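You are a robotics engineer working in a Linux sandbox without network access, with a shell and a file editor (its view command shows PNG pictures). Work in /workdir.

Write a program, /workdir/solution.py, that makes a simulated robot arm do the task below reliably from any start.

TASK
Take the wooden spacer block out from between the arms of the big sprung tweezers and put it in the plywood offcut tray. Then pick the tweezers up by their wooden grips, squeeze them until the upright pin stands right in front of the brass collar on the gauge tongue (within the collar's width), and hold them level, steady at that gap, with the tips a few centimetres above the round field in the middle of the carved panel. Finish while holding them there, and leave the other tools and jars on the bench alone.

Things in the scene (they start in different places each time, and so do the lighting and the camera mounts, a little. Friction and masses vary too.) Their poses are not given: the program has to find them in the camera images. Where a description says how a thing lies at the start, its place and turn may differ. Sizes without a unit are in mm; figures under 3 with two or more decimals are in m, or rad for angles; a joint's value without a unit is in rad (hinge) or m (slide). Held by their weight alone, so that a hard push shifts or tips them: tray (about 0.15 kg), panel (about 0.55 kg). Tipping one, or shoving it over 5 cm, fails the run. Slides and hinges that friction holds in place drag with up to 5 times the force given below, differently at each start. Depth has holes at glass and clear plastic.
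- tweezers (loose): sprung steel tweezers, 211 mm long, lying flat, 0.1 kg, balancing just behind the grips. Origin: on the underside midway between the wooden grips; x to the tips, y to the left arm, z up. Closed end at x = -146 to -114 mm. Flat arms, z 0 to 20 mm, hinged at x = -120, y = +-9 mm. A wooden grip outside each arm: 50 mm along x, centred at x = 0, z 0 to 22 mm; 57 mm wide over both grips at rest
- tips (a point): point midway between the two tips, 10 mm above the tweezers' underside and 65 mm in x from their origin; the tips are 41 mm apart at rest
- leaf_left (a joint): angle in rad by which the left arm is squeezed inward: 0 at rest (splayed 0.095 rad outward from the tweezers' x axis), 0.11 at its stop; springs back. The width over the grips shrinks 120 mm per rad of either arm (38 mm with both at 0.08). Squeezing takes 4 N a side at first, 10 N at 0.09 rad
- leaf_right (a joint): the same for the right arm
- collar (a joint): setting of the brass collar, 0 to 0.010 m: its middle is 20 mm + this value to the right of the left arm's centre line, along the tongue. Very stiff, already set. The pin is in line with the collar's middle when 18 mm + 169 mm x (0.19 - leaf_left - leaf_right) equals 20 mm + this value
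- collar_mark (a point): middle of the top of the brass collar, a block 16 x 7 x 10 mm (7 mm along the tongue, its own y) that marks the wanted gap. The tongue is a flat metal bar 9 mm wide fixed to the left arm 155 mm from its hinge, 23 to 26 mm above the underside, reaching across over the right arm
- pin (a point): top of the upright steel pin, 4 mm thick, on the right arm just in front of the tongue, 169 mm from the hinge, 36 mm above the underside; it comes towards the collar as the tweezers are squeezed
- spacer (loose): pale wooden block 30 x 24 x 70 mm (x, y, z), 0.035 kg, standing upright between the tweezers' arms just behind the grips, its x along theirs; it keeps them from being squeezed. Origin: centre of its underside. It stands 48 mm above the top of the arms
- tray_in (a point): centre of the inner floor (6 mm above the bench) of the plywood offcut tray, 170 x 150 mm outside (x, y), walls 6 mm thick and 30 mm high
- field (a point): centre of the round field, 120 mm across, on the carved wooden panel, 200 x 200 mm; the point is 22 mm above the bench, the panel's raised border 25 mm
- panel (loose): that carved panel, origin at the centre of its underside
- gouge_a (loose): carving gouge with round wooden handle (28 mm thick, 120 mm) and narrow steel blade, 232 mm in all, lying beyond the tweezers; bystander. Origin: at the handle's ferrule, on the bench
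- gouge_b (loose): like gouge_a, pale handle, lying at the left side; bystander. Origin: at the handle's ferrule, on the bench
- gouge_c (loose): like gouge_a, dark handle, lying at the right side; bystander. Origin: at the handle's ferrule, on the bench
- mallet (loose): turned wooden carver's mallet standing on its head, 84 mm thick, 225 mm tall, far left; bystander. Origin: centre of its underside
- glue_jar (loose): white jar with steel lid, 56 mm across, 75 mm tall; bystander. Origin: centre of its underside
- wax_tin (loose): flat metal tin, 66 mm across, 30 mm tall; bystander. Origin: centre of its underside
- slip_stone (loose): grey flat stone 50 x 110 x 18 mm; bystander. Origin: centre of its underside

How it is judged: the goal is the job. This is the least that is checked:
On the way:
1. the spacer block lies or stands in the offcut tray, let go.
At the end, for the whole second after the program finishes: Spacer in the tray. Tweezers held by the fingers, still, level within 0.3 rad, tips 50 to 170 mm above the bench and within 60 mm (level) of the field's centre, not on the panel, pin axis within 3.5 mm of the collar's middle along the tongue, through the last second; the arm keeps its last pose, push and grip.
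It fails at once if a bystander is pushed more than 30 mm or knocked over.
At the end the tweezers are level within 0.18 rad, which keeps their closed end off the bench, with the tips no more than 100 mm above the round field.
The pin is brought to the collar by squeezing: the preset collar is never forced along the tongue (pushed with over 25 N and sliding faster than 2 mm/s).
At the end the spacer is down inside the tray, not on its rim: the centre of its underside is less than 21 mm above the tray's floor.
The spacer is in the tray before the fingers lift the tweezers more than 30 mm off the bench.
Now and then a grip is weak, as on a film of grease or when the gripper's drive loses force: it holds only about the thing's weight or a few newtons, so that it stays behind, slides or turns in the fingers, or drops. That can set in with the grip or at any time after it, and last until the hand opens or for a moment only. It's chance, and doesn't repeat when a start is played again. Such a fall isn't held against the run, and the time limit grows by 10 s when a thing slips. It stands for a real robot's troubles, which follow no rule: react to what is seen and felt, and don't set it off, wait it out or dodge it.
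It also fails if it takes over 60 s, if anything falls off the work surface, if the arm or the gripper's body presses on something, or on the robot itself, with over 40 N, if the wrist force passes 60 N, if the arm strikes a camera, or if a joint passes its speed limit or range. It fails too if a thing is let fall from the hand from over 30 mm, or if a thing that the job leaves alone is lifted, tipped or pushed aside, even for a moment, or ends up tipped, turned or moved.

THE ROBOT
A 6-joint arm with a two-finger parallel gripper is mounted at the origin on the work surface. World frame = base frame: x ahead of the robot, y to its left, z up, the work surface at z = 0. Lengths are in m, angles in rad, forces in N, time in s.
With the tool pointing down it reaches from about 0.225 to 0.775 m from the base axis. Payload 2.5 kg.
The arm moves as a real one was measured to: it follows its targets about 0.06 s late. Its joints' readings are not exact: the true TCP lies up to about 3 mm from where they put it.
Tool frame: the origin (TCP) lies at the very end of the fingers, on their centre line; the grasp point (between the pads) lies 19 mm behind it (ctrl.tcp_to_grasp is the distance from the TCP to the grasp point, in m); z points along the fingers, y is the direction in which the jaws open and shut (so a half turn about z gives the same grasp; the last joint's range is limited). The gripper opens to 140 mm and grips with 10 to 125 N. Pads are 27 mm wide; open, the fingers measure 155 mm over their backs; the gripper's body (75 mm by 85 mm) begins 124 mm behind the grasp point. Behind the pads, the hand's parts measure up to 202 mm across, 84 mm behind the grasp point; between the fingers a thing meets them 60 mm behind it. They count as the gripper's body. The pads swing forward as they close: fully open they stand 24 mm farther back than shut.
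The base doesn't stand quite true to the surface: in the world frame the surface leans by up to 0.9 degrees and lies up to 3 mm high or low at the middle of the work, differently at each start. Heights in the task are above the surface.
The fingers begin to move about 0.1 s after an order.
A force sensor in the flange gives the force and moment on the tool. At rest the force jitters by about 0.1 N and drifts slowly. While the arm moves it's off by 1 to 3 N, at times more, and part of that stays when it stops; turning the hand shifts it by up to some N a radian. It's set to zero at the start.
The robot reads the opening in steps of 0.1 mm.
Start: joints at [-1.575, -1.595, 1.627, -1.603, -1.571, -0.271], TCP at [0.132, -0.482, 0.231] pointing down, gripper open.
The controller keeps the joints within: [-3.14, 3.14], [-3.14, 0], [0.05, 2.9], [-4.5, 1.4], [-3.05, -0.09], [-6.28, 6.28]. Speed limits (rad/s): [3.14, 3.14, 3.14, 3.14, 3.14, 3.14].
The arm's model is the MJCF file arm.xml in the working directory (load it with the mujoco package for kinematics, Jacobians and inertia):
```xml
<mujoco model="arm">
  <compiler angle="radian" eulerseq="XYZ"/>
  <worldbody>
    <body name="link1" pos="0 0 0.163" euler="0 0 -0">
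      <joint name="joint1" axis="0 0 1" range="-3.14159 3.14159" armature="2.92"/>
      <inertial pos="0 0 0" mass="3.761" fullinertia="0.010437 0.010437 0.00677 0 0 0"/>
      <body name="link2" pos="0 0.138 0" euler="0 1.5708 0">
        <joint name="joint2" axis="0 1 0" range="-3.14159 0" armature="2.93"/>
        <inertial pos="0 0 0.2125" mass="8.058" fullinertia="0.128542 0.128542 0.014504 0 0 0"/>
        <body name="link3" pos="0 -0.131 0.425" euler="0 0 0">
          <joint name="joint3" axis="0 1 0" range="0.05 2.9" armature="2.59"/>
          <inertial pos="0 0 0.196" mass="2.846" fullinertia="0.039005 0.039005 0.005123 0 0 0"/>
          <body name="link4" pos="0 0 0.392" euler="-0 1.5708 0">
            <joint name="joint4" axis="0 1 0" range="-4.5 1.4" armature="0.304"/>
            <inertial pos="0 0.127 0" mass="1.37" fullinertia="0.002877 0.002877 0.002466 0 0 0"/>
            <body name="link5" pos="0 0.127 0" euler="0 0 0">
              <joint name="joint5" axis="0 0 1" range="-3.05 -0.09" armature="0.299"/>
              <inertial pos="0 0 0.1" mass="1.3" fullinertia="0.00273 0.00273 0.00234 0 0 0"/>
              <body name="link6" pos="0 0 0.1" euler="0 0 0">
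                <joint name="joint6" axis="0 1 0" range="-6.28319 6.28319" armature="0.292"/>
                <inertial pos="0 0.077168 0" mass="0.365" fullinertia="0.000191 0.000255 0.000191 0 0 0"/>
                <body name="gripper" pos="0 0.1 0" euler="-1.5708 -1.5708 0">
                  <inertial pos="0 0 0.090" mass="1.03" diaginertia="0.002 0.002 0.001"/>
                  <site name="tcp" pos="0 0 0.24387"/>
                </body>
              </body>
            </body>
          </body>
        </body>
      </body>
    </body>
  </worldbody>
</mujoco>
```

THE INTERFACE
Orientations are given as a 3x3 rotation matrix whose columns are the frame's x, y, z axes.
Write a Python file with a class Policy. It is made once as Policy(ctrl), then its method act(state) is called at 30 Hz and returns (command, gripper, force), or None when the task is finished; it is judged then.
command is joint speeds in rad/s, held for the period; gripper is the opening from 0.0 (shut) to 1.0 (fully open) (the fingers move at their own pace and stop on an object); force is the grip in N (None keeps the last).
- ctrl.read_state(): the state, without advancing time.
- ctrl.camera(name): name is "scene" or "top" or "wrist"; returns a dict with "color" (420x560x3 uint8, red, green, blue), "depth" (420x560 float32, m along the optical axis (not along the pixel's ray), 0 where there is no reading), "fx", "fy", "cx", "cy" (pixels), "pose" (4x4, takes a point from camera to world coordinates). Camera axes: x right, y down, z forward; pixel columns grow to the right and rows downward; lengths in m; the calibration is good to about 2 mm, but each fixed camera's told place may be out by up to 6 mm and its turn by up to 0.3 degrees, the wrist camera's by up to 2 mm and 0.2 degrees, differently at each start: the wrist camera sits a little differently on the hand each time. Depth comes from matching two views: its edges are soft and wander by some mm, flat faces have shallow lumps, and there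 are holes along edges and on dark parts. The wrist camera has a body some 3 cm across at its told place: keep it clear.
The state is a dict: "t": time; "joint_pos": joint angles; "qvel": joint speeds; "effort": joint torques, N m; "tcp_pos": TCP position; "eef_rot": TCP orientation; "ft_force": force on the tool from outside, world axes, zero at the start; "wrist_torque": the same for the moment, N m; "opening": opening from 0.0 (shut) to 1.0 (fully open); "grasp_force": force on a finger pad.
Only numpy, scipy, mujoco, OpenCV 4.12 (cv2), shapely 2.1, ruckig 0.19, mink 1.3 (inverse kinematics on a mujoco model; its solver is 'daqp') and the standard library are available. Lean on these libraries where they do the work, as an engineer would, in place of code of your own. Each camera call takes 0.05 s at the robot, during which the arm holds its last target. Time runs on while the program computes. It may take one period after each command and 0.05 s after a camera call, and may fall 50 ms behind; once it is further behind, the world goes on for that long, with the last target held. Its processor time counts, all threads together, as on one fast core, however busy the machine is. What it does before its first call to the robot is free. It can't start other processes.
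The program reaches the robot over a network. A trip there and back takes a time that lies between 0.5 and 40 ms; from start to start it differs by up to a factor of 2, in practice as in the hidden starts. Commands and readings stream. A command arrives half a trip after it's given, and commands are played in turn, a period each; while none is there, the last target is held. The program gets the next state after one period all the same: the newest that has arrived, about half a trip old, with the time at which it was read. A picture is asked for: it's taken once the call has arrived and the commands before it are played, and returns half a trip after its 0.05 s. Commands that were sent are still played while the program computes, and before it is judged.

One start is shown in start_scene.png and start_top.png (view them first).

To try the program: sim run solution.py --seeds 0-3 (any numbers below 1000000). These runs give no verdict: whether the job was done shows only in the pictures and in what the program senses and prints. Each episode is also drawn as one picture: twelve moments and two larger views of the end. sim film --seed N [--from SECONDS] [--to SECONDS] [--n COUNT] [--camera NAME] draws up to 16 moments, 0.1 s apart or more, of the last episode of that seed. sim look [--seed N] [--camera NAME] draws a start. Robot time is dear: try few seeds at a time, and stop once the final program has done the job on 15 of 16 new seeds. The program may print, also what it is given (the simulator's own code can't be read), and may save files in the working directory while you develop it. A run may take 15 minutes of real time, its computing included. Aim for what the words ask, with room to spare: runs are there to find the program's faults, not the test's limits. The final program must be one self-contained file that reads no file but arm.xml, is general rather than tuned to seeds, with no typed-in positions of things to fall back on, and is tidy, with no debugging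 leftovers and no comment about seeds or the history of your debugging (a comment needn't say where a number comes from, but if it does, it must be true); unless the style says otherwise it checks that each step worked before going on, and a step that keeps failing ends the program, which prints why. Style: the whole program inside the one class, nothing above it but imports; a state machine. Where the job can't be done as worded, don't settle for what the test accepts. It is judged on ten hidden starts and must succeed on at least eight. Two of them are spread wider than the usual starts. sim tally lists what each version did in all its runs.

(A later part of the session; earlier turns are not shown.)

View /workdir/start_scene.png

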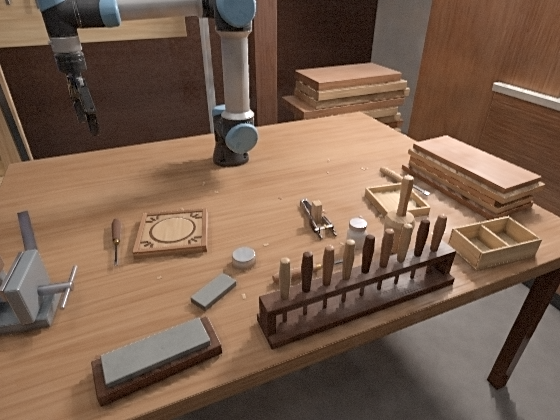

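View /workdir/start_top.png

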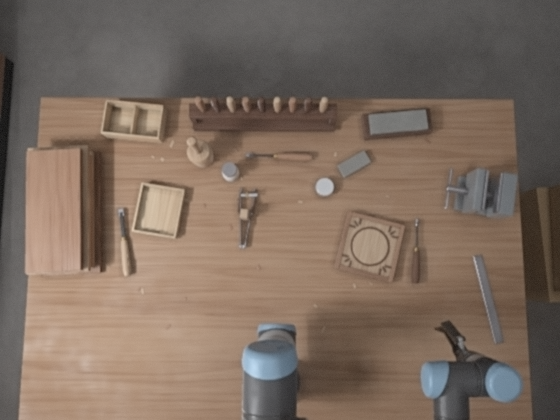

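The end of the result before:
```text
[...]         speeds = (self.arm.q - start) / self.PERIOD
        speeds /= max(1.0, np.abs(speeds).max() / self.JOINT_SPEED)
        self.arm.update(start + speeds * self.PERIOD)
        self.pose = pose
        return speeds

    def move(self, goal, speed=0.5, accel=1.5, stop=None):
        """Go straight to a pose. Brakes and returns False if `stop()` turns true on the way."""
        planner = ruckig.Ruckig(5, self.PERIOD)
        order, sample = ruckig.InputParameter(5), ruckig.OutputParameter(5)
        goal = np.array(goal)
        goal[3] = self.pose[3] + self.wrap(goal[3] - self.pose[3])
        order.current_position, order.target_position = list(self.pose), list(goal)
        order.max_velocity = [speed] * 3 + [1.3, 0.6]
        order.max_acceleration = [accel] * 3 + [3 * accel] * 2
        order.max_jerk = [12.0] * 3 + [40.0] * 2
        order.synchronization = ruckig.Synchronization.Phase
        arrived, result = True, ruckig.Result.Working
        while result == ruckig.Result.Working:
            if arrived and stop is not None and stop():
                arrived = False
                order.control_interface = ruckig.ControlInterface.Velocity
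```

```bash
cd /workdir; python - <<'E'
from dev.ed import Ed
with Ed() as rep:
    rep("self.move(self.route.pop(0), 0.12","self.move(self.route[0], 0.12")
    rep('''        before = self.read_gauge() or self.read_gauge()
''','''        before = self.read_gauge()
''')
    rep('''        after = self.read_gauge() or self.read_gauge()
''','''        after = self.read_gauge()
''')
    rep('''            gauge = self.read_gauge() or self.read_gauge()
''','''            gauge = self.read_gauge()
''')
    rep('''    def read_gauge(self):
''','''    def read_gauge(self):
        """A measurement of the held tweezers, from a second picture if the first is no good."""
        return self.measure_gauge() or self.measure_gauge()

    def measure_gauge(self):
''')
    rep('''        self.relief = np.where(np.isnan(view) | (self.relief > 0.1), np.fmax(self.relief, view), view)
''','''        keep = np.isnan(view) | (self.relief > 0.1)
        self.relief = np.where(keep, np.fmax(self.relief, view), view)
''')
    a=rep.s.index('    def touch_down('); b=rep.s.index('    def look_at(')
    rep(rep.s[a:b],'''    def touch_down(self, highest, lowest, gone):
        """Lower a held thing that meets the ground with the TCP between these two z."""
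        pushed = self.push_guard(5.5)
        for z, speed in ((highest + 0.005, 0.08), (lowest, self.FEEL_SPEED)):
            goal = self.with_z(self.pose, min(self.pose[2], z))
            while not (yield from self.move(goal, speed, 0.8, stop=lambda: pushed() or gone())):
                yield from self.wait(0.07)    # a push that passes was only the sensor's error
                if gone():
                    return
                if pushed():
                    yield from self.move(self.with_z(goal, self.sensed["tcp_pos"][2] + 0.0005))
                    return

''')
    rep('''    # In the tweezers' frame
    TIPS = np.array([0.065, 0.0, 0.010])
    TCP_ON_GRIPS = np.array([-0.009, 0.0, 0.001])
    PAD_SWING = 0.002
    HELD_TIPS = TIPS - TCP_ON_GRIPS - [0.0, 0.0, PAD_SWING]
    COLLAR_X, COLLAR_TOP, ARM_TOP = 0.035, 0.030, 0.019
''','''    # In the tweezers' frame
    TIPS = np.array([0.065, 0.0, 0.010])
    TCP_ON_GRIPS = np.array([-0.009, 0.0, 0.001])
    COLLAR_X, COLLAR_TOP, ARM_TOP = 0.035, 0.030, 0.019

    PAD_SWING = 0.002    # how far the pads move forward as they squeeze the tweezers
    HELD_TIPS = TIPS - TCP_ON_GRIPS - [0.0, 0.0, PAD_SWING]
''')
    rep('''    HELD_TWEEZERS = np.array(''','''    # Outline of the held tweezers' underside
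    HELD_TWEEZERS = np.array(''')
    rep('''    def state_grip_spacer(self):
''','''    def state_grip_spacer(self):
        """Close the fingers on the spacer, and note where it sits between them."""
''')
    rep('''    def state_lift_spacer(self):
''','''    def state_lift_spacer(self):
        """Plan the way and lift; a spacer that slides is put back to be gripped again."""
''')
    rep('''    def state_grip_tweezers(self):
''','''    def state_grip_tweezers(self):
        """Take the grips and squeeze to the gap. A crooked hold is redone on clear bench."""
''')
    rep('''    def state_carry_tweezers(self):
''','''    def state_carry_tweezers(self):
        """Follow the route, feeling the grip all the way and looking at each waypoint."""
''')
E
awk 'length>100{print FILENAME": "FNR}' solution.py; python - <<'E'
import numpy as np
from solution import Policy
p=Policy(None); p.arm.update(np.array([-1.575,-1.595,1.627,-1.603,-1.571,-0.271])); p.pose=np.array([.1318,-.4823,.2312,-1.304,0])
for g in [(.6,-.466,.285,-.6,0),(.76,0,.285,0,0),(.76,0,0,3,0),(.3,0,0,0,.25),(.27,0,.27,0,0),(.19,.19,.06,2.7,0),(.3,.7,.285,1,0)]:
    v=[np.abs(x).max() for x in p.move(np.array(g,float))]; print(g,len(v),round(max(v),2),p.arm.q.round(2))
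E
sed -n '/def push_guard/,$p' solution.py | sed -n 1,190p
```

```text
(0.6, -0.466, 0.285, -0.6, 0) 42 1.82 [-0.84 -0.83  0.43 -1.17 -1.57 -0.24]
(0.76, 0, 0.285, 0, 0) 42 0.77 [-0.18 -0.83  0.43 -1.17 -1.57 -0.18]
(0.76, 0, 0, 3, 0) 82 1.3 [-0.18 -0.85  1.21 -1.93 -1.57 -3.18]
(0.3, 0, 0, 0, 0.25) 82 1.22 [-0.67 -2.31  2.74 -2.2  -1.42 -0.66]
(0.27, 0, 0.27, 0, 0) 30 1.62 [-0.52 -2.18  1.92 -1.31 -1.57 -0.52]
(0.19, 0.19, 0.06, 2.7, 0) 75 1.01 [ 0.26 -2.18  2.46 -1.85 -1.57 -2.44]
(0.3, 0.7, 0.285, 1, 0) 52 2.3 [ 0.99 -0.82  0.42 -1.16 -1.57 -0.01]
    def push_guard(self, limit):
        """A test for whether the hand is pushed up by `limit` more than it is now."""
        rest = self.sensed["ft_force"][2]
        return lambda: self.sensed["ft_force"][2] - rest > limit

    def descend(self, goal, tight):
        """Bring the open fingers down around a thing. Returns False if they meet anything."""
        pushed = self.push_guard(5.0 if tight else 8.0)
        near = goal.copy()
        near[:3] += 0.03 * self.axes(goal)[:, 2]
        clear = ((yield from self.move(near, 0.2, stop=pushed))
                 and (yield from self.move(goal, self.FEEL_SPEED if tight else 0.06, stop=pushed)))
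        if clear:
            yield from self.wait(0.1)
        if clear and not pushed():
            return True
        yield from self.move(self.with_z(self.pose, self.pose[2] + 0.01), 0.1)
        return False

    def touch_down(self, highest, lowest, gone):
        """Lower a held thing that meets the ground with the TCP between these two z."""
        pushed = self.push_guard(5.5)
        for z, speed in ((highest + 0.005, 0.08), (lowest, self.FEEL_SPEED)):
            goal = self.with_z(self.pose, min(self.pose[2], z))
            while not (yield from self.move(goal, speed, 0.8, stop=lambda: pushed() or gone())):
                yield from self.wait(0.07)    # a push that passes was only the sensor's error
                if gone():
                    return
                if pushed():
                    yield from self.move(self.with_z(goal, self.sensed["tcp_pos"][2] + 0.0005))
                    return

    def look_at(self, place, yaw, height):
        """Take the empty hand over a place; returns the height map that its camera sees."""
        behind = self.to_world((*place, yaw), np.array([-0.25 * (height - 0.08), 0.0]))
        behind *= np.clip(np.hypot(*behind), *self.REACH) / np.hypot(*behind)
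        goal = self.pose_at(behind, height, yaw)
        route = self.plan_route([[goal]], min(height, self.height_of(self.pose)), self.OPEN_HAND)
        if route[0][2] > self.pose[2] + 0.002:
            yield from self.move(route[0])
        self.jaw = self.JAW_OPEN
        for waypoint in route[1:-1]:
            yield from self.move(waypoint)
        yield from self.move(self.with_z(goal, max(goal[2], route[-1][2])))
        lowest = self.lowest_height(goal, self.OPEN_HAND, self.grown_relief())
        yield from self.move(self.pose_at(behind, max(height, lowest), yaw))
        yield from self.wait(0.07)
        yield from self.await_jaws()
        shot, points, in_hand, sharp = self.wrist_shot()
        hand = ((shot["depth"] > 0) & (in_hand[..., 2] > 0)
                & np.all(np.abs(in_hand[..., :2]) < [0.05, 0.115], -1))
        hand = cv2.dilate(hand.astype(np.uint8), self.disc(13)) > 0
        return self.height_map(points[sharp & ~hand])

    # ------------------------------------------------------------------ planning

    def lowest_height(self, poses, body, relief):
        """Least TCP height at which the body's points clear the relief at all the poses."""
        return (self.sample(relief, self.sweep(poses, body)) - body[:, 2]).max() + 0.018

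    def grown_relief(self):
        return cv2.dilate(self.relief, self.disc(13))

    def sweep(self, poses, body):
        """Where the body's points are on the bench at each pose."""
        poses = np.atleast_2d(poses)
        place = ((poses[:, :1] + 1j * poses[:, 1:2])
                 + np.exp(1j * poses[:, 3:4]) * (body[:, 0] + 1j * body[:, 1]))
        return np.stack([place.real, place.imag], -1)

    def plan_route(self, endings, height, hand, load=None):
        """Level waypoints from above the present pose through the best of the endings.

        Each ending is a list of poses. The route is short, low but at least at `height`, and
        keeps a load from passing over the bystanders.
        """
        relief = self.grown_relief()
        body = hand if load is None else np.vstack([hand, load])
        room = None if load is None else self.distance_map(self.bystanders)
        start = np.r_[self.pose[:4], 0.0]
        detours = [(0.0, 0.0)] + [(share, shift) for share in (0.1, 0.5)
                                  for shift in (-0.16, -0.08, 0.08)]
        best_cost, best = np.inf, None
        for ending in endings:
            yaw = start[3] + self.wrap(ending[-1][3] - start[3])
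            ending = [np.r_[pose[:3], yaw, 0.0] for pose in ending]
            cramped = max(0.0, self.lowest_height(ending[-1], hand[hand[:, 2] > 0], relief)
                          - self.height_of(ending[-1]))
            for share, shift in detours:
                via = start + share * (ending[0] - start)
                via[:2] *= 1 + shift / np.hypot(*via[:2])
                route = [start, via, *ending] if shift else [start, *ending]
                poses = np.vstack([np.linspace(a, b, 30) for a, b in zip(route, route[1:])])
                steps = np.linalg.norm(np.diff(poses, axis=0) * [1, 1, 0, 0.12, 0], axis=1)
                radii = np.hypot(poses[1:, 0], poses[1:, 1])
                level = max(height, self.lowest_height(poses, body, relief))
                cost = (steps.sum() + 0.1 * len(route) + 5 * level + 30 * cramped
                        + 50 * np.abs(radii - np.clip(radii, *self.REACH)).max())
                if load is not None:
                    gaps = self.sample(room, self.sweep(poses[1:], load)).min(1)
                    cost += 120 * steps @ np.maximum(0.045 - gaps, 0)
                if cost < best_cost:
                    best_cost, best = cost, [self.pose_at(p, level, p[3]) for p in route]
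        return best

    def clear_spot(self):
        """The nearest pose at this level with bare bench under the hand and the tweezers."""
        outline = np.array([(x, y * (0.05 if x > -0.04 else 0.02), 0.0) for y in (-1, -.5, 0, .5, 1)
                            for x in np.arange(-0.14, 0.09, 0.02)])
        steps = np.arange(-0.24, 0.25, 0.02)
        shifts = np.array([(x, y, 0, 0, 0) for x in steps for y in steps])
        room = self.distance_map(ndimage.binary_opening(self.relief > 0.009, np.ones((3, 3))))
        relief = self.grown_relief()
        level = np.r_[self.pose[:4], 0.0]
        for shift in shifts[np.argsort(np.linalg.norm(shifts, axis=1))]:
            pose = level + shift
            if (self.REACH[0] + 0.05 < np.hypot(*pose[:2]) < self.REACH[1] - 0.03
                    and self.sample(room, self.sweep(pose, outline)).min() > 0.015
                    and self.lowest_height(np.linspace(self.pose, pose, 20), outline, relief)
                    < self.height_of(pose) + 0.005):
                return pose
        return level

    def finger_floors(self, view, place, jaw, margin=0.002):
        """Heights under the left and the right fingertip, opened to `jaw` at (x, y, yaw)."""
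        tip = np.array([(x, jaw / 2 + y) for x in np.linspace(-0.014 - margin, 0.014 + margin, 17)
                        for y in np.linspace(-margin / 2, 0.009 + margin, 8)])
        tips = self.to_world(place, np.array([tip, tip * [1, -1]]))
        return np.percentile(np.nan_to_num(self.sample(view, tips)), 96, axis=1)

    def plan_spacer_grasp(self, view, spacer):
        """Across the spacer if there is room for the fingers, otherwise end to end."""
        length, width = spacer["size"]
        standing, heading = spacer["standing"], spacer["yaw"]
        if standing and abs(self.wrap(2 * (heading - self.tweezers[2]))) < 0.4:
            heading = self.tweezers[2]    # known more exactly than the small block's own
        options = [(0.0, width, shift) for shift in ((0,) if standing else (0, -0.015, 0.015))]
        options.append((np.pi / 2, length, 0.0))
        best_score, best = -np.inf, None
        for turn, span, shift in options:
            xy = self.to_world((*spacer["centre"], heading), np.array([shift, 0.0]))
            yaw = self.pose[3] + self.wrap(2 * (heading + turn - self.pose[3])) / 2
            for spare in (0.03, 0.018):
                floor = self.finger_floors(view, (*xy, yaw), span + spare).max()
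                height = max(floor + 0.004, spacer["top"] - (0.04 if standing else 0.028))
                score = (min(spacer["top"] - height, 0.018) - 0.002 * turn - 0.2 * abs(shift)
                         + 0.1 * spare)
                if score > best_score:
                    best_score = score
                    nearby = self.finger_floors(view, (*xy, yaw), span + spare, 0.005).max()
                    best = {"pose": self.pose_at(xy, height, yaw), "jaw": span + spare,
                            "width": span, "tall": 0.07 if standing else 0.024,
                            "tight": nearby > height}
        return best

    def plan_tweezers_grasp(self, view):
        """The grasp at the grips, pitched like the tweezers if they lie on something.

        If a finger has no room, "shift" says how far to draw them to their left from "inside".
        """
        def underside(xs, ys, top):
            spots = self.to_world(self.tweezers, np.array([(x, y) for x in xs for y in ys]))
            return np.percentile(np.nan_to_num(self.sample(view, spots)), 75) - top

        grips = [underside(np.arange(-0.01, 0.011, 0.002), side * np.array([0.023, 0.025]), 0.021)
                 for side in (-1, 1)]
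        back = underside(np.arange(-0.142, -0.125, 0.002), (-0.008, -0.004, 0, 0.004, 0.008), 0.019)
        front, pitch = max(min(grips), 0.0), np.arctan2(min(grips) - back, 0.134)
        if max(front, back) < 0.005:
            front, pitch = 0.0, 0.0
        pose = np.r_[self.pose_at(self.tweezers, front, self.tweezers[2])[:4], pitch]
        pose[:2] += 0.02 * np.sin(pitch) * self.axes(pose)[:2, 0]    # it was seen by its top
        pose[:3] += self.axes(pose) @ self.TCP_ON_GRIPS
        place, height = pose[[0, 1, 3]], self.height_of(pose)
        left, right = self.finger_floors(view, place, self.JAW_AROUND_GRIPS)
        nearby = self.finger_floors(view, place, self.JAW_AROUND_GRIPS + 0.002, 0.006).max()
        blocked = max(left, right) > height + 0.007
        pose[2] += max(0.0, max(left, right) - 0.003 + 0.014 * abs(pitch) - height)
        between = self.finger_floors(view, place, 0.0, 0.0).max()
        return {"pose": pose, "tight": nearby > height + 0.006,
                "shift": 0.036 * np.sign(right - left) if blocked else 0.0,
                "inside": self.pose_at(place, between + 0.005, place[2])}

    def is_in_tray(self, spacer):
        inside = np.abs(self.to_local(self.tray, spacer["corners"])) < self.TRAY_HALF_SIZE + 0.005
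        centred = np.abs(self.to_local(self.tray, spacer["centre"])) < self.TRAY_HALF_SIZE - 0.008
        down = spacer["top"] < self.TRAY_FLOOR + (0.075 if spacer["standing"] else 0.035)
        return inside.all() and centred.all() and down

    # ------------------------------------------------------------------ vision
```

```bash
cd /workdir; sim run solution.py --seeds 100-107
```

```text
seed 100: ran (24.86 s, 1.29 s of it while the program computed)
  peaks (forces smoothed over 0.04 s; joint_speed as a share of its limit): {'wrist_N': 4.06, 'joint_speed': 0.44}
  printed:
    Holding: pin +0.2 mm from the collar's middle, tilt 0.02 rad, tips 47 mm above the field and 0 mm from its centre
seed 101: ran (23.74 s, 1.3 s of it while the program computed)
  peaks (forces smoothed over 0.04 s; joint_speed as a share of its limit): {'wrist_N': 3.88, 'joint_speed': 0.39}
  printed:
    Holding: pin +0.1 mm from the collar's middle, tilt 0.02 rad, tips 48 mm above the field and 1 mm from its centre
seed 102: ran (24.47 s, 1.3 s of it while the program computed)
  peaks (forces smoothed over 0.04 s; joint_speed as a share of its limit): {'wrist_N': 28.47, 'joint_speed': 0.37}
  printed:
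    Holding: pin +0.1 mm from the collar's middle, tilt 0.01 rad, tips 46 mm above the field and 1 mm from its centre
seed 103: ran (24.7 s, 1.28 s of it while the program computed)
  peaks (forces smoothed over 0.04 s; joint_speed as a share of its limit): {'wrist_N': 4.43, 'joint_speed': 0.38}
  printed:
    Holding: pin -0.1 mm from the collar's middle, tilt 0.01 rad, tips 47 mm above the field and 0 mm from its centre
seed 104: ran (24.97 s, 1.32 s of it while the program computed)
  peaks (forces smoothed over 0.04 s; joint_speed as a share of its limit): {'wrist_N': 3.87, 'joint_speed': 0.34}
  printed:
    Holding: pin +0.1 mm from the collar's middle, tilt 0.01 rad, tips 47 mm above the field and 0 mm from its centre
seed 105: ran (28.4 s, 1.27 s of it while the program computed)
  peaks (forces smoothed over 0.04 s; joint_speed as a share of its limit): {'wrist_N': 3.85, 'joint_speed': 0.44}
  printed:
    9.1 s: the spacer stayed behind
    Holding: pin +0.4 mm from the collar's middle, tilt 0.01 rad, tips 47 mm above the field and 1 mm from its centre
seed 106: ran (24.33 s, 1.42 s of it while the program computed)
  peaks (forces smoothed over 0.04 s; joint_speed as a share of its limit): {'wrist_N': 4.43, 'joint_speed': 0.41}
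  printed:
    Holding: pin +0.0 mm from the collar's middle, tilt 0.01 rad, tips 47 mm above the field and 0 mm from its centre
seed 107: ran (26.12 s, 1.31 s of it while the program computed)
  peaks (forces smoothed over 0.04 s; joint_speed as a share of its limit): {'wrist_N': 4.75, 'joint_speed': 0.43}
  printed:
    Holding: pin -0.5 mm from the collar's middle, tilt 0.00 rad, tips 47 mm above the field and 0 mm from its centre
seed 100 drawn, picture: /workdir/pics/film_41_100.png
seed 101 drawn, picture: /workdir/pics/film_41_101.png
seed 102 drawn, picture: /workdir/pics/film_41_102.png
seed 103 drawn, picture: /workdir/pics/film_41_103.png
seed 104 drawn, picture: /workdir/pics/film_41_104.png
seed 105 drawn, picture: /workdir/pics/film_41_105.png
seed 106 drawn, picture: /workdir/pics/film_41_106.png
seed 107 drawn, picture: /workdir/pics/film_41_107.png
8 run
```

```bash
cd /workdir; cat > dev/ends.py <<'E'
import sys,glob,cv2,numpy as np,subprocess
r=[]
for s in sys.argv[1:]:
    f=glob.glob(f'pics/film_*_{s}.png')[-1]; im=cv2.imread(f)
    st=cv2.imread(subprocess.run(['sim','look','--seed',s,'--camera','top'],capture_output=True,text=True).stdout.split()[-1])
    st=cv2.resize(st,(600,450)); w=im[675:,:600]; t=im[675:,600:]
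    a=np.hstack([cv2.resize(w[90:330,170:410],(240,240)),st[90:330,90:500],t[90:330,90:500]]); cv2.putText(a,s,(4,22),0,.8,(0,0,0),2); r.append(a)
cv2.imwrite('m.png',np.hstack([np.vstack(r[:4]),np.vstack(r[4:])]))
E
python dev/ends.py 100 101 102 103 104 105 106 107
```

View /workdir/m.png

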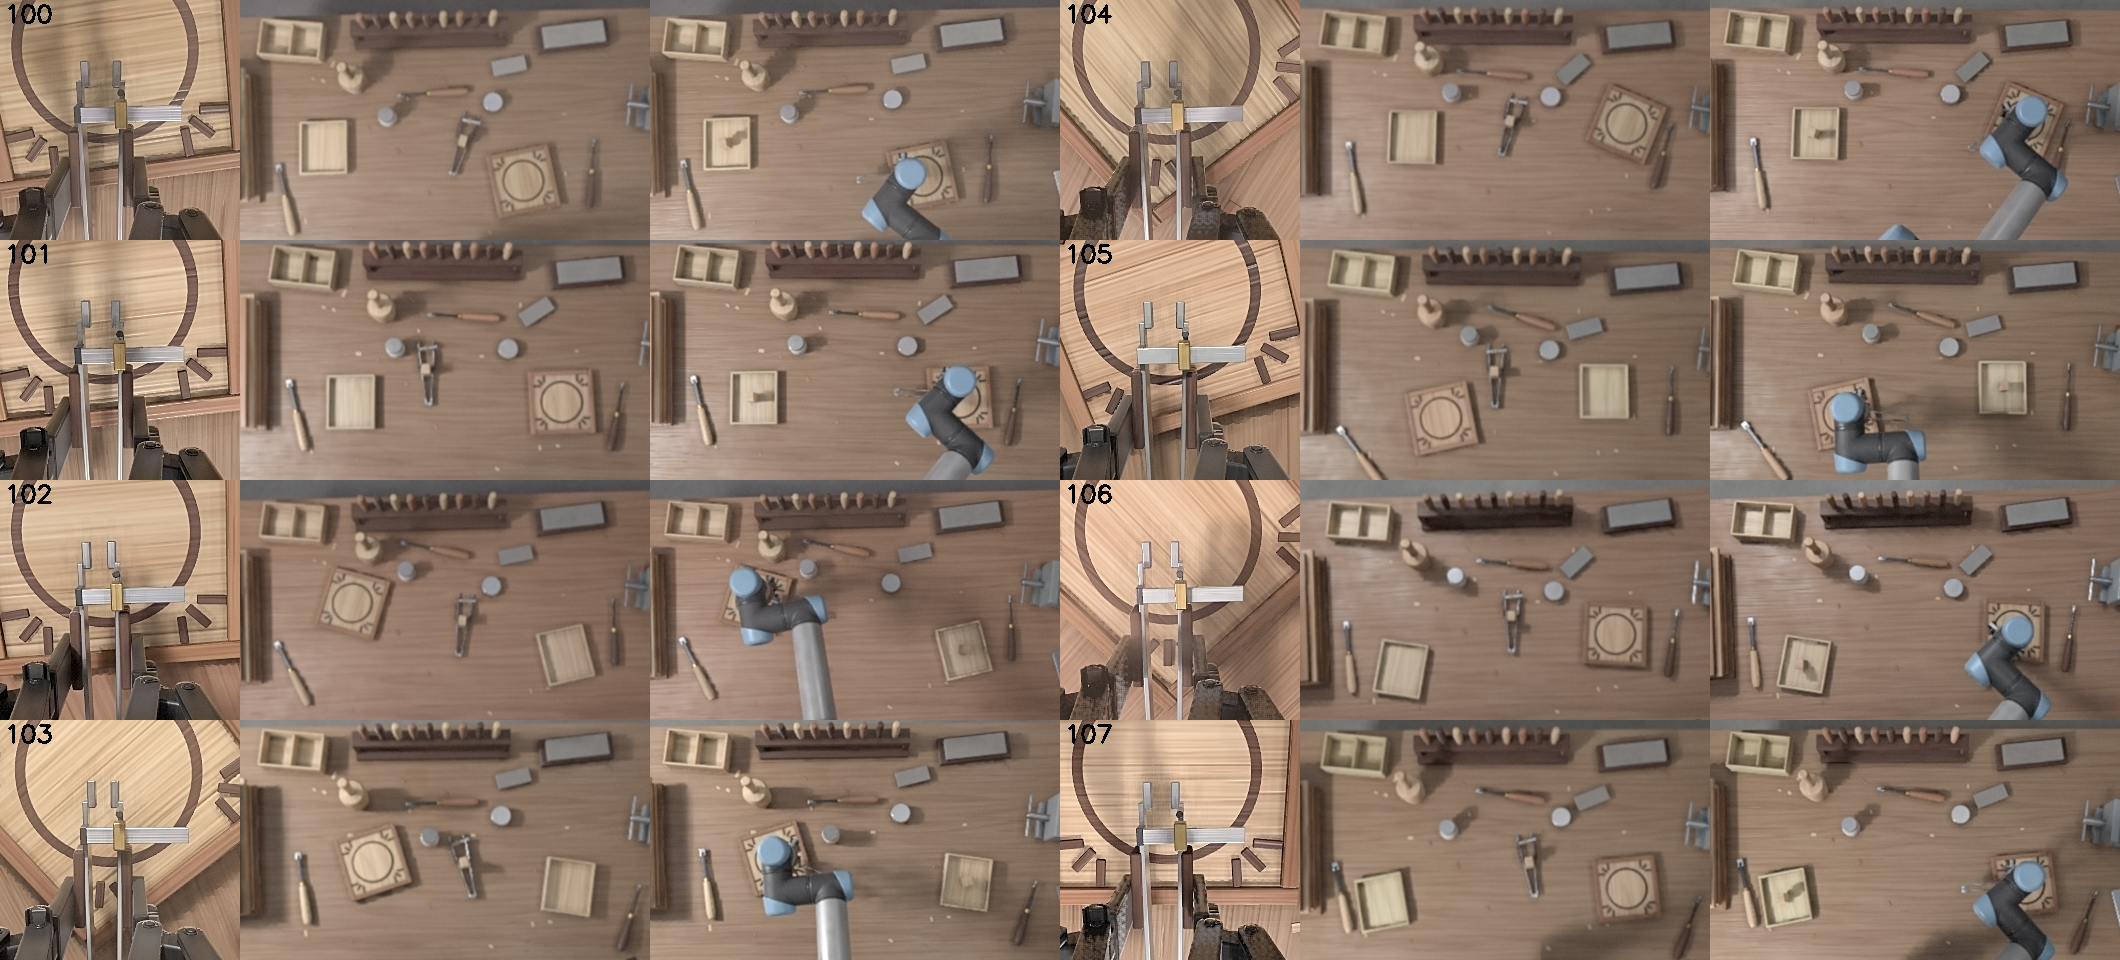

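```bash
cd /workdir; sim run solution.py --seeds 108-115 | grep -v drawn; python dev/ends.py 108 109 110 111 112 113 114 115
```

View /workdir/m.png

```text
seed 108: ran (25.4 s, 1.3 s of it while the program computed)
  peaks (forces smoothed over 0.04 s; joint_speed as a share of its limit): {'wrist_N': 7.43, 'joint_speed': 0.4}
  printed:
    Holding: pin +0.1 mm from the collar's middle, tilt 0.01 rad, tips 46 mm above the field and 1 mm from its centre
seed 109: ran (23.37 s, 1.33 s of it while the program computed)
  peaks (forces smoothed over 0.04 s; joint_speed as a share of its limit): {'wrist_N': 4.42, 'joint_speed': 0.37}
  printed:
    Holding: pin +0.2 mm from the collar's middle, tilt 0.02 rad, tips 47 mm above the field and 1 mm from its centre
seed 110: ran (22.93 s, 1.35 s of it while the program computed)
  peaks (forces smoothed over 0.04 s; joint_speed as a share of its limit): {'wrist_N': 4.1, 'joint_speed': 0.48}
  printed:
    Holding: pin -0.3 mm from the collar's middle, tilt 0.01 rad, tips 48 mm above the field and 1 mm from its centre
seed 111: ran (25.29 s, 1.28 s of it while the program computed)
  peaks (forces smoothed over 0.04 s; joint_speed as a share of its limit): {'wrist_N': 3.79, 'joint_speed': 0.41}
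  printed:
    Holding: pin -0.4 mm from the collar's middle, tilt 0.01 rad, tips 46 mm above the field and 1 mm from its centre
seed 112: ran (25.45 s, 1.33 s of it while the program computed)
  peaks (forces smoothed over 0.04 s; joint_speed as a share of its limit): {'wrist_N': 4.25, 'joint_speed': 0.35}
  printed:
    Holding: pin +0.7 mm from the collar's middle, tilt 0.02 rad, tips 48 mm above the field and 1 mm from its centre
seed 113: ran (24.58 s, 1.27 s of it while the program computed)
  peaks (forces smoothed over 0.04 s; joint_speed as a share of its limit): {'wrist_N': 4.06, 'joint_speed': 0.43}
  printed:
    Holding: pin +0.1 mm from the collar's middle, tilt 0.00 rad, tips 46 mm above the field and 1 mm from its centre
seed 114: ran (24.81 s, 1.31 s of it while the program computed)
  peaks (forces smoothed over 0.04 s; joint_speed as a share of its limit): {'wrist_N': 3.74, 'joint_speed': 0.4}
  printed:
    Holding: pin +0.4 mm from the collar's middle, tilt 0.01 rad, tips 47 mm above the field and 0 mm from its centre
seed 115: ran (23.7 s, 1.29 s of it while the program computed)
  peaks (forces smoothed over 0.04 s; joint_speed as a share of its limit): {'wrist_N': 4.69, 'joint_speed': 0.4}
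  printed:
    Holding: pin +0.2 mm from the collar's middle, tilt 0.01 rad, tips 48 mm above the field and 0 mm from its centre
8 run
```

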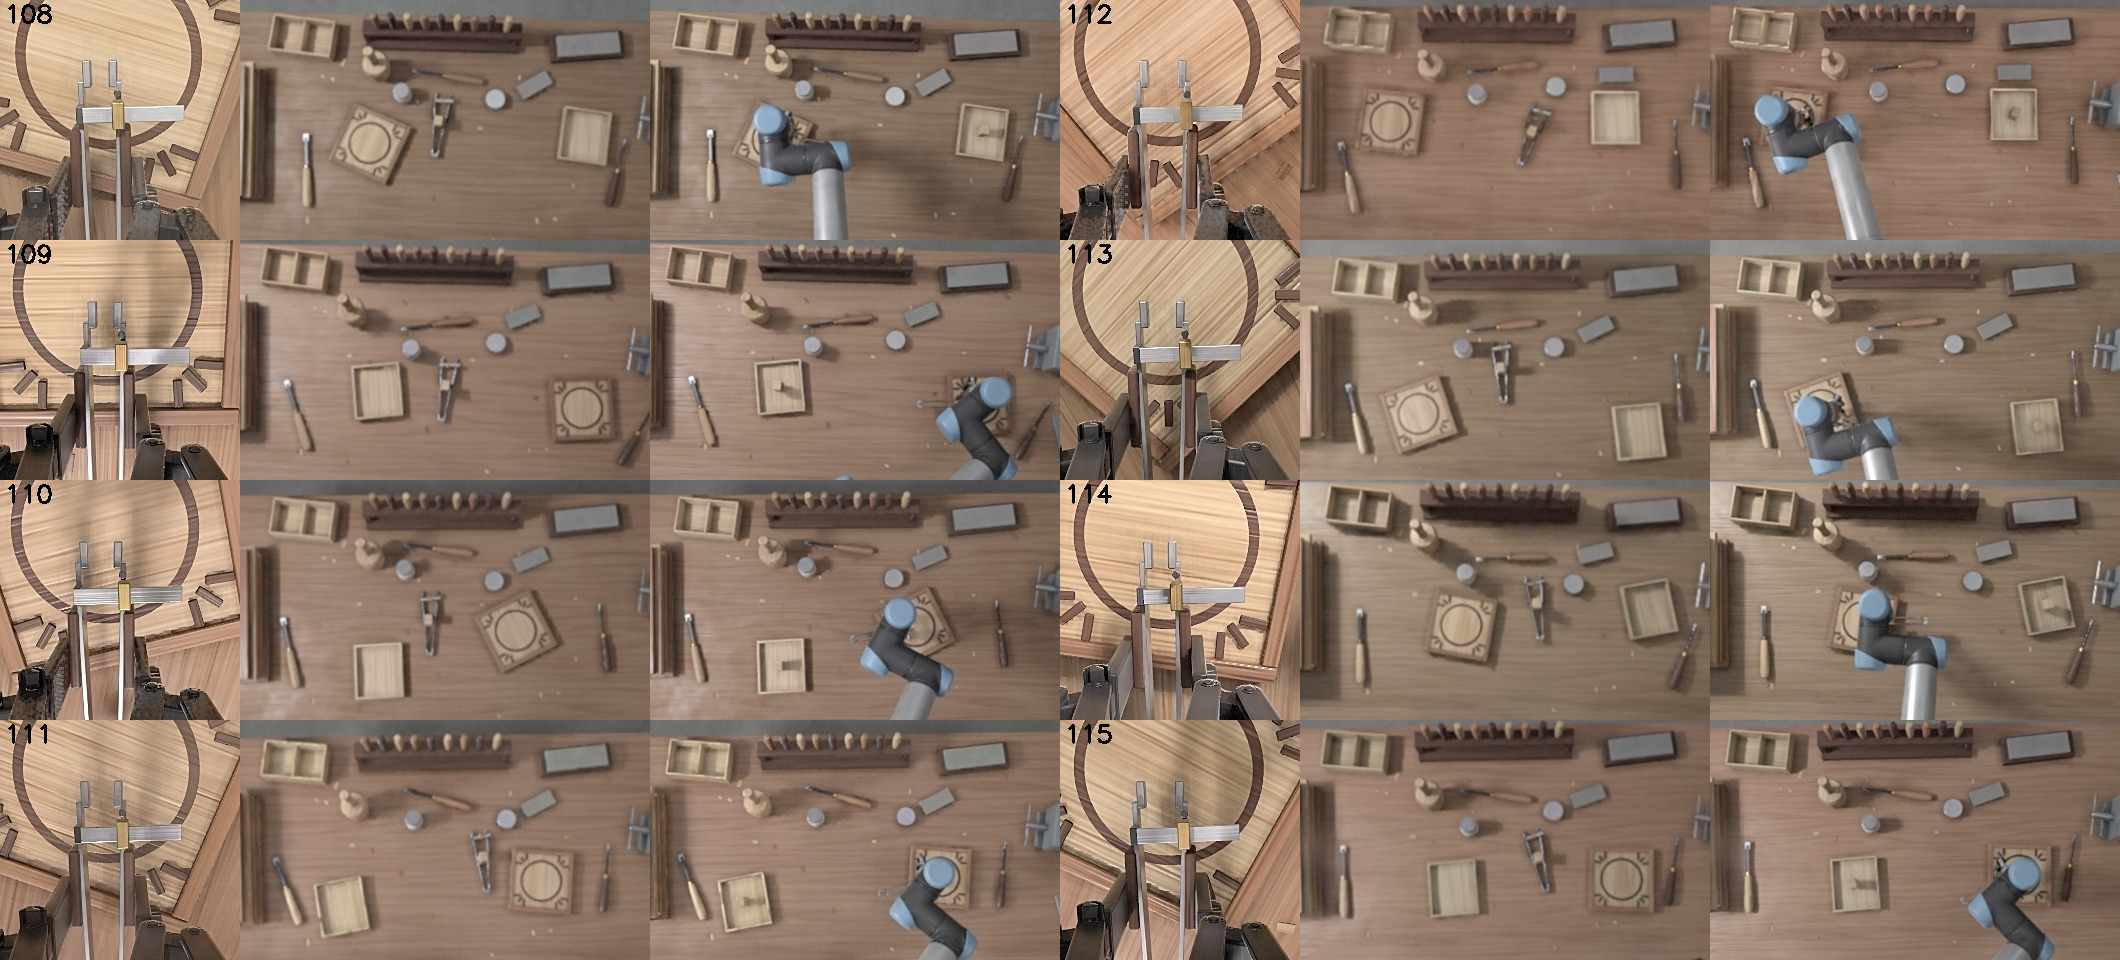

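```bash
cd /workdir; sim tally | cut -c1-220; grep -n -i "seed\|debug\|pickle\|open(" solution.py; wc -l solution.py; rm -rf data m.png m2.png __pycache__ dev/__pycache__; ls
```

```text
versions 1-4: 12 runs
version 5, dev/logged.py: 6 runs, on seeds 3-8; peak wrist force 25 N, highest fall 0 mm, largest shift of a thing to be left alone 0 mm
version 6, dev/fa.py: 2 runs, on seeds 10-11; peak wrist force 32 N, highest fall 43 mm, largest shift of a thing to be left alone 0 mm
version 7, dev/fb.py: 2 runs, on seeds 12-13; peak wrist force 63 N, highest fall 33 mm, largest shift of a thing to be left alone 0 mm
version 8, dev/fb.py: 2 runs, on seeds 12-13; peak wrist force 5 N, highest fall 26 mm, largest shift of a thing to be left alone 0 mm
version 9, dev/fc.py: 1 runs, on seeds 12; peak wrist force 14 N, highest fall 32 mm, largest shift of a thing to be left alone 0 mm
version 10, dev/fd.py: 1 runs, on seeds 14; peak wrist force 19 N, highest fall 12 mm, largest shift of a thing to be left alone 0 mm
version 11, dev/fe.py: 1 runs, on seeds 11; peak wrist force 22 N, highest fall 3 mm, largest shift of a thing to be left alone 0 mm
version 12, dev/fc.py: 1 runs, on seeds 12; peak wrist force 15 N, highest fall 23 mm, largest shift of a thing to be left alone 0 mm
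version 13, dev/ff.py: 2 runs, on seeds 12-13; peak wrist force 40 N, highest fall 31 mm, largest shift of a thing to be left alone 0 mm
version 14, dev/fc.py: 1 runs, on seeds 12; peak wrist force 15 N, highest fall 28 mm, largest shift of a thing to be left alone 0 mm
version 15, dev/fg.py: 2 runs, on seeds 15-16; peak wrist force 19 N, highest fall 36 mm, largest shift of a thing to be left alone 0 mm
version 16, solution.py as it stands: 16 runs, on seeds 100-115; peak wrist force 28 N, highest fall 1 mm, largest shift of a thing to be left alone 0 mm
931 solution.py
arm.xml
dev
pics
solution.py
start_scene.png
start_top.png
```

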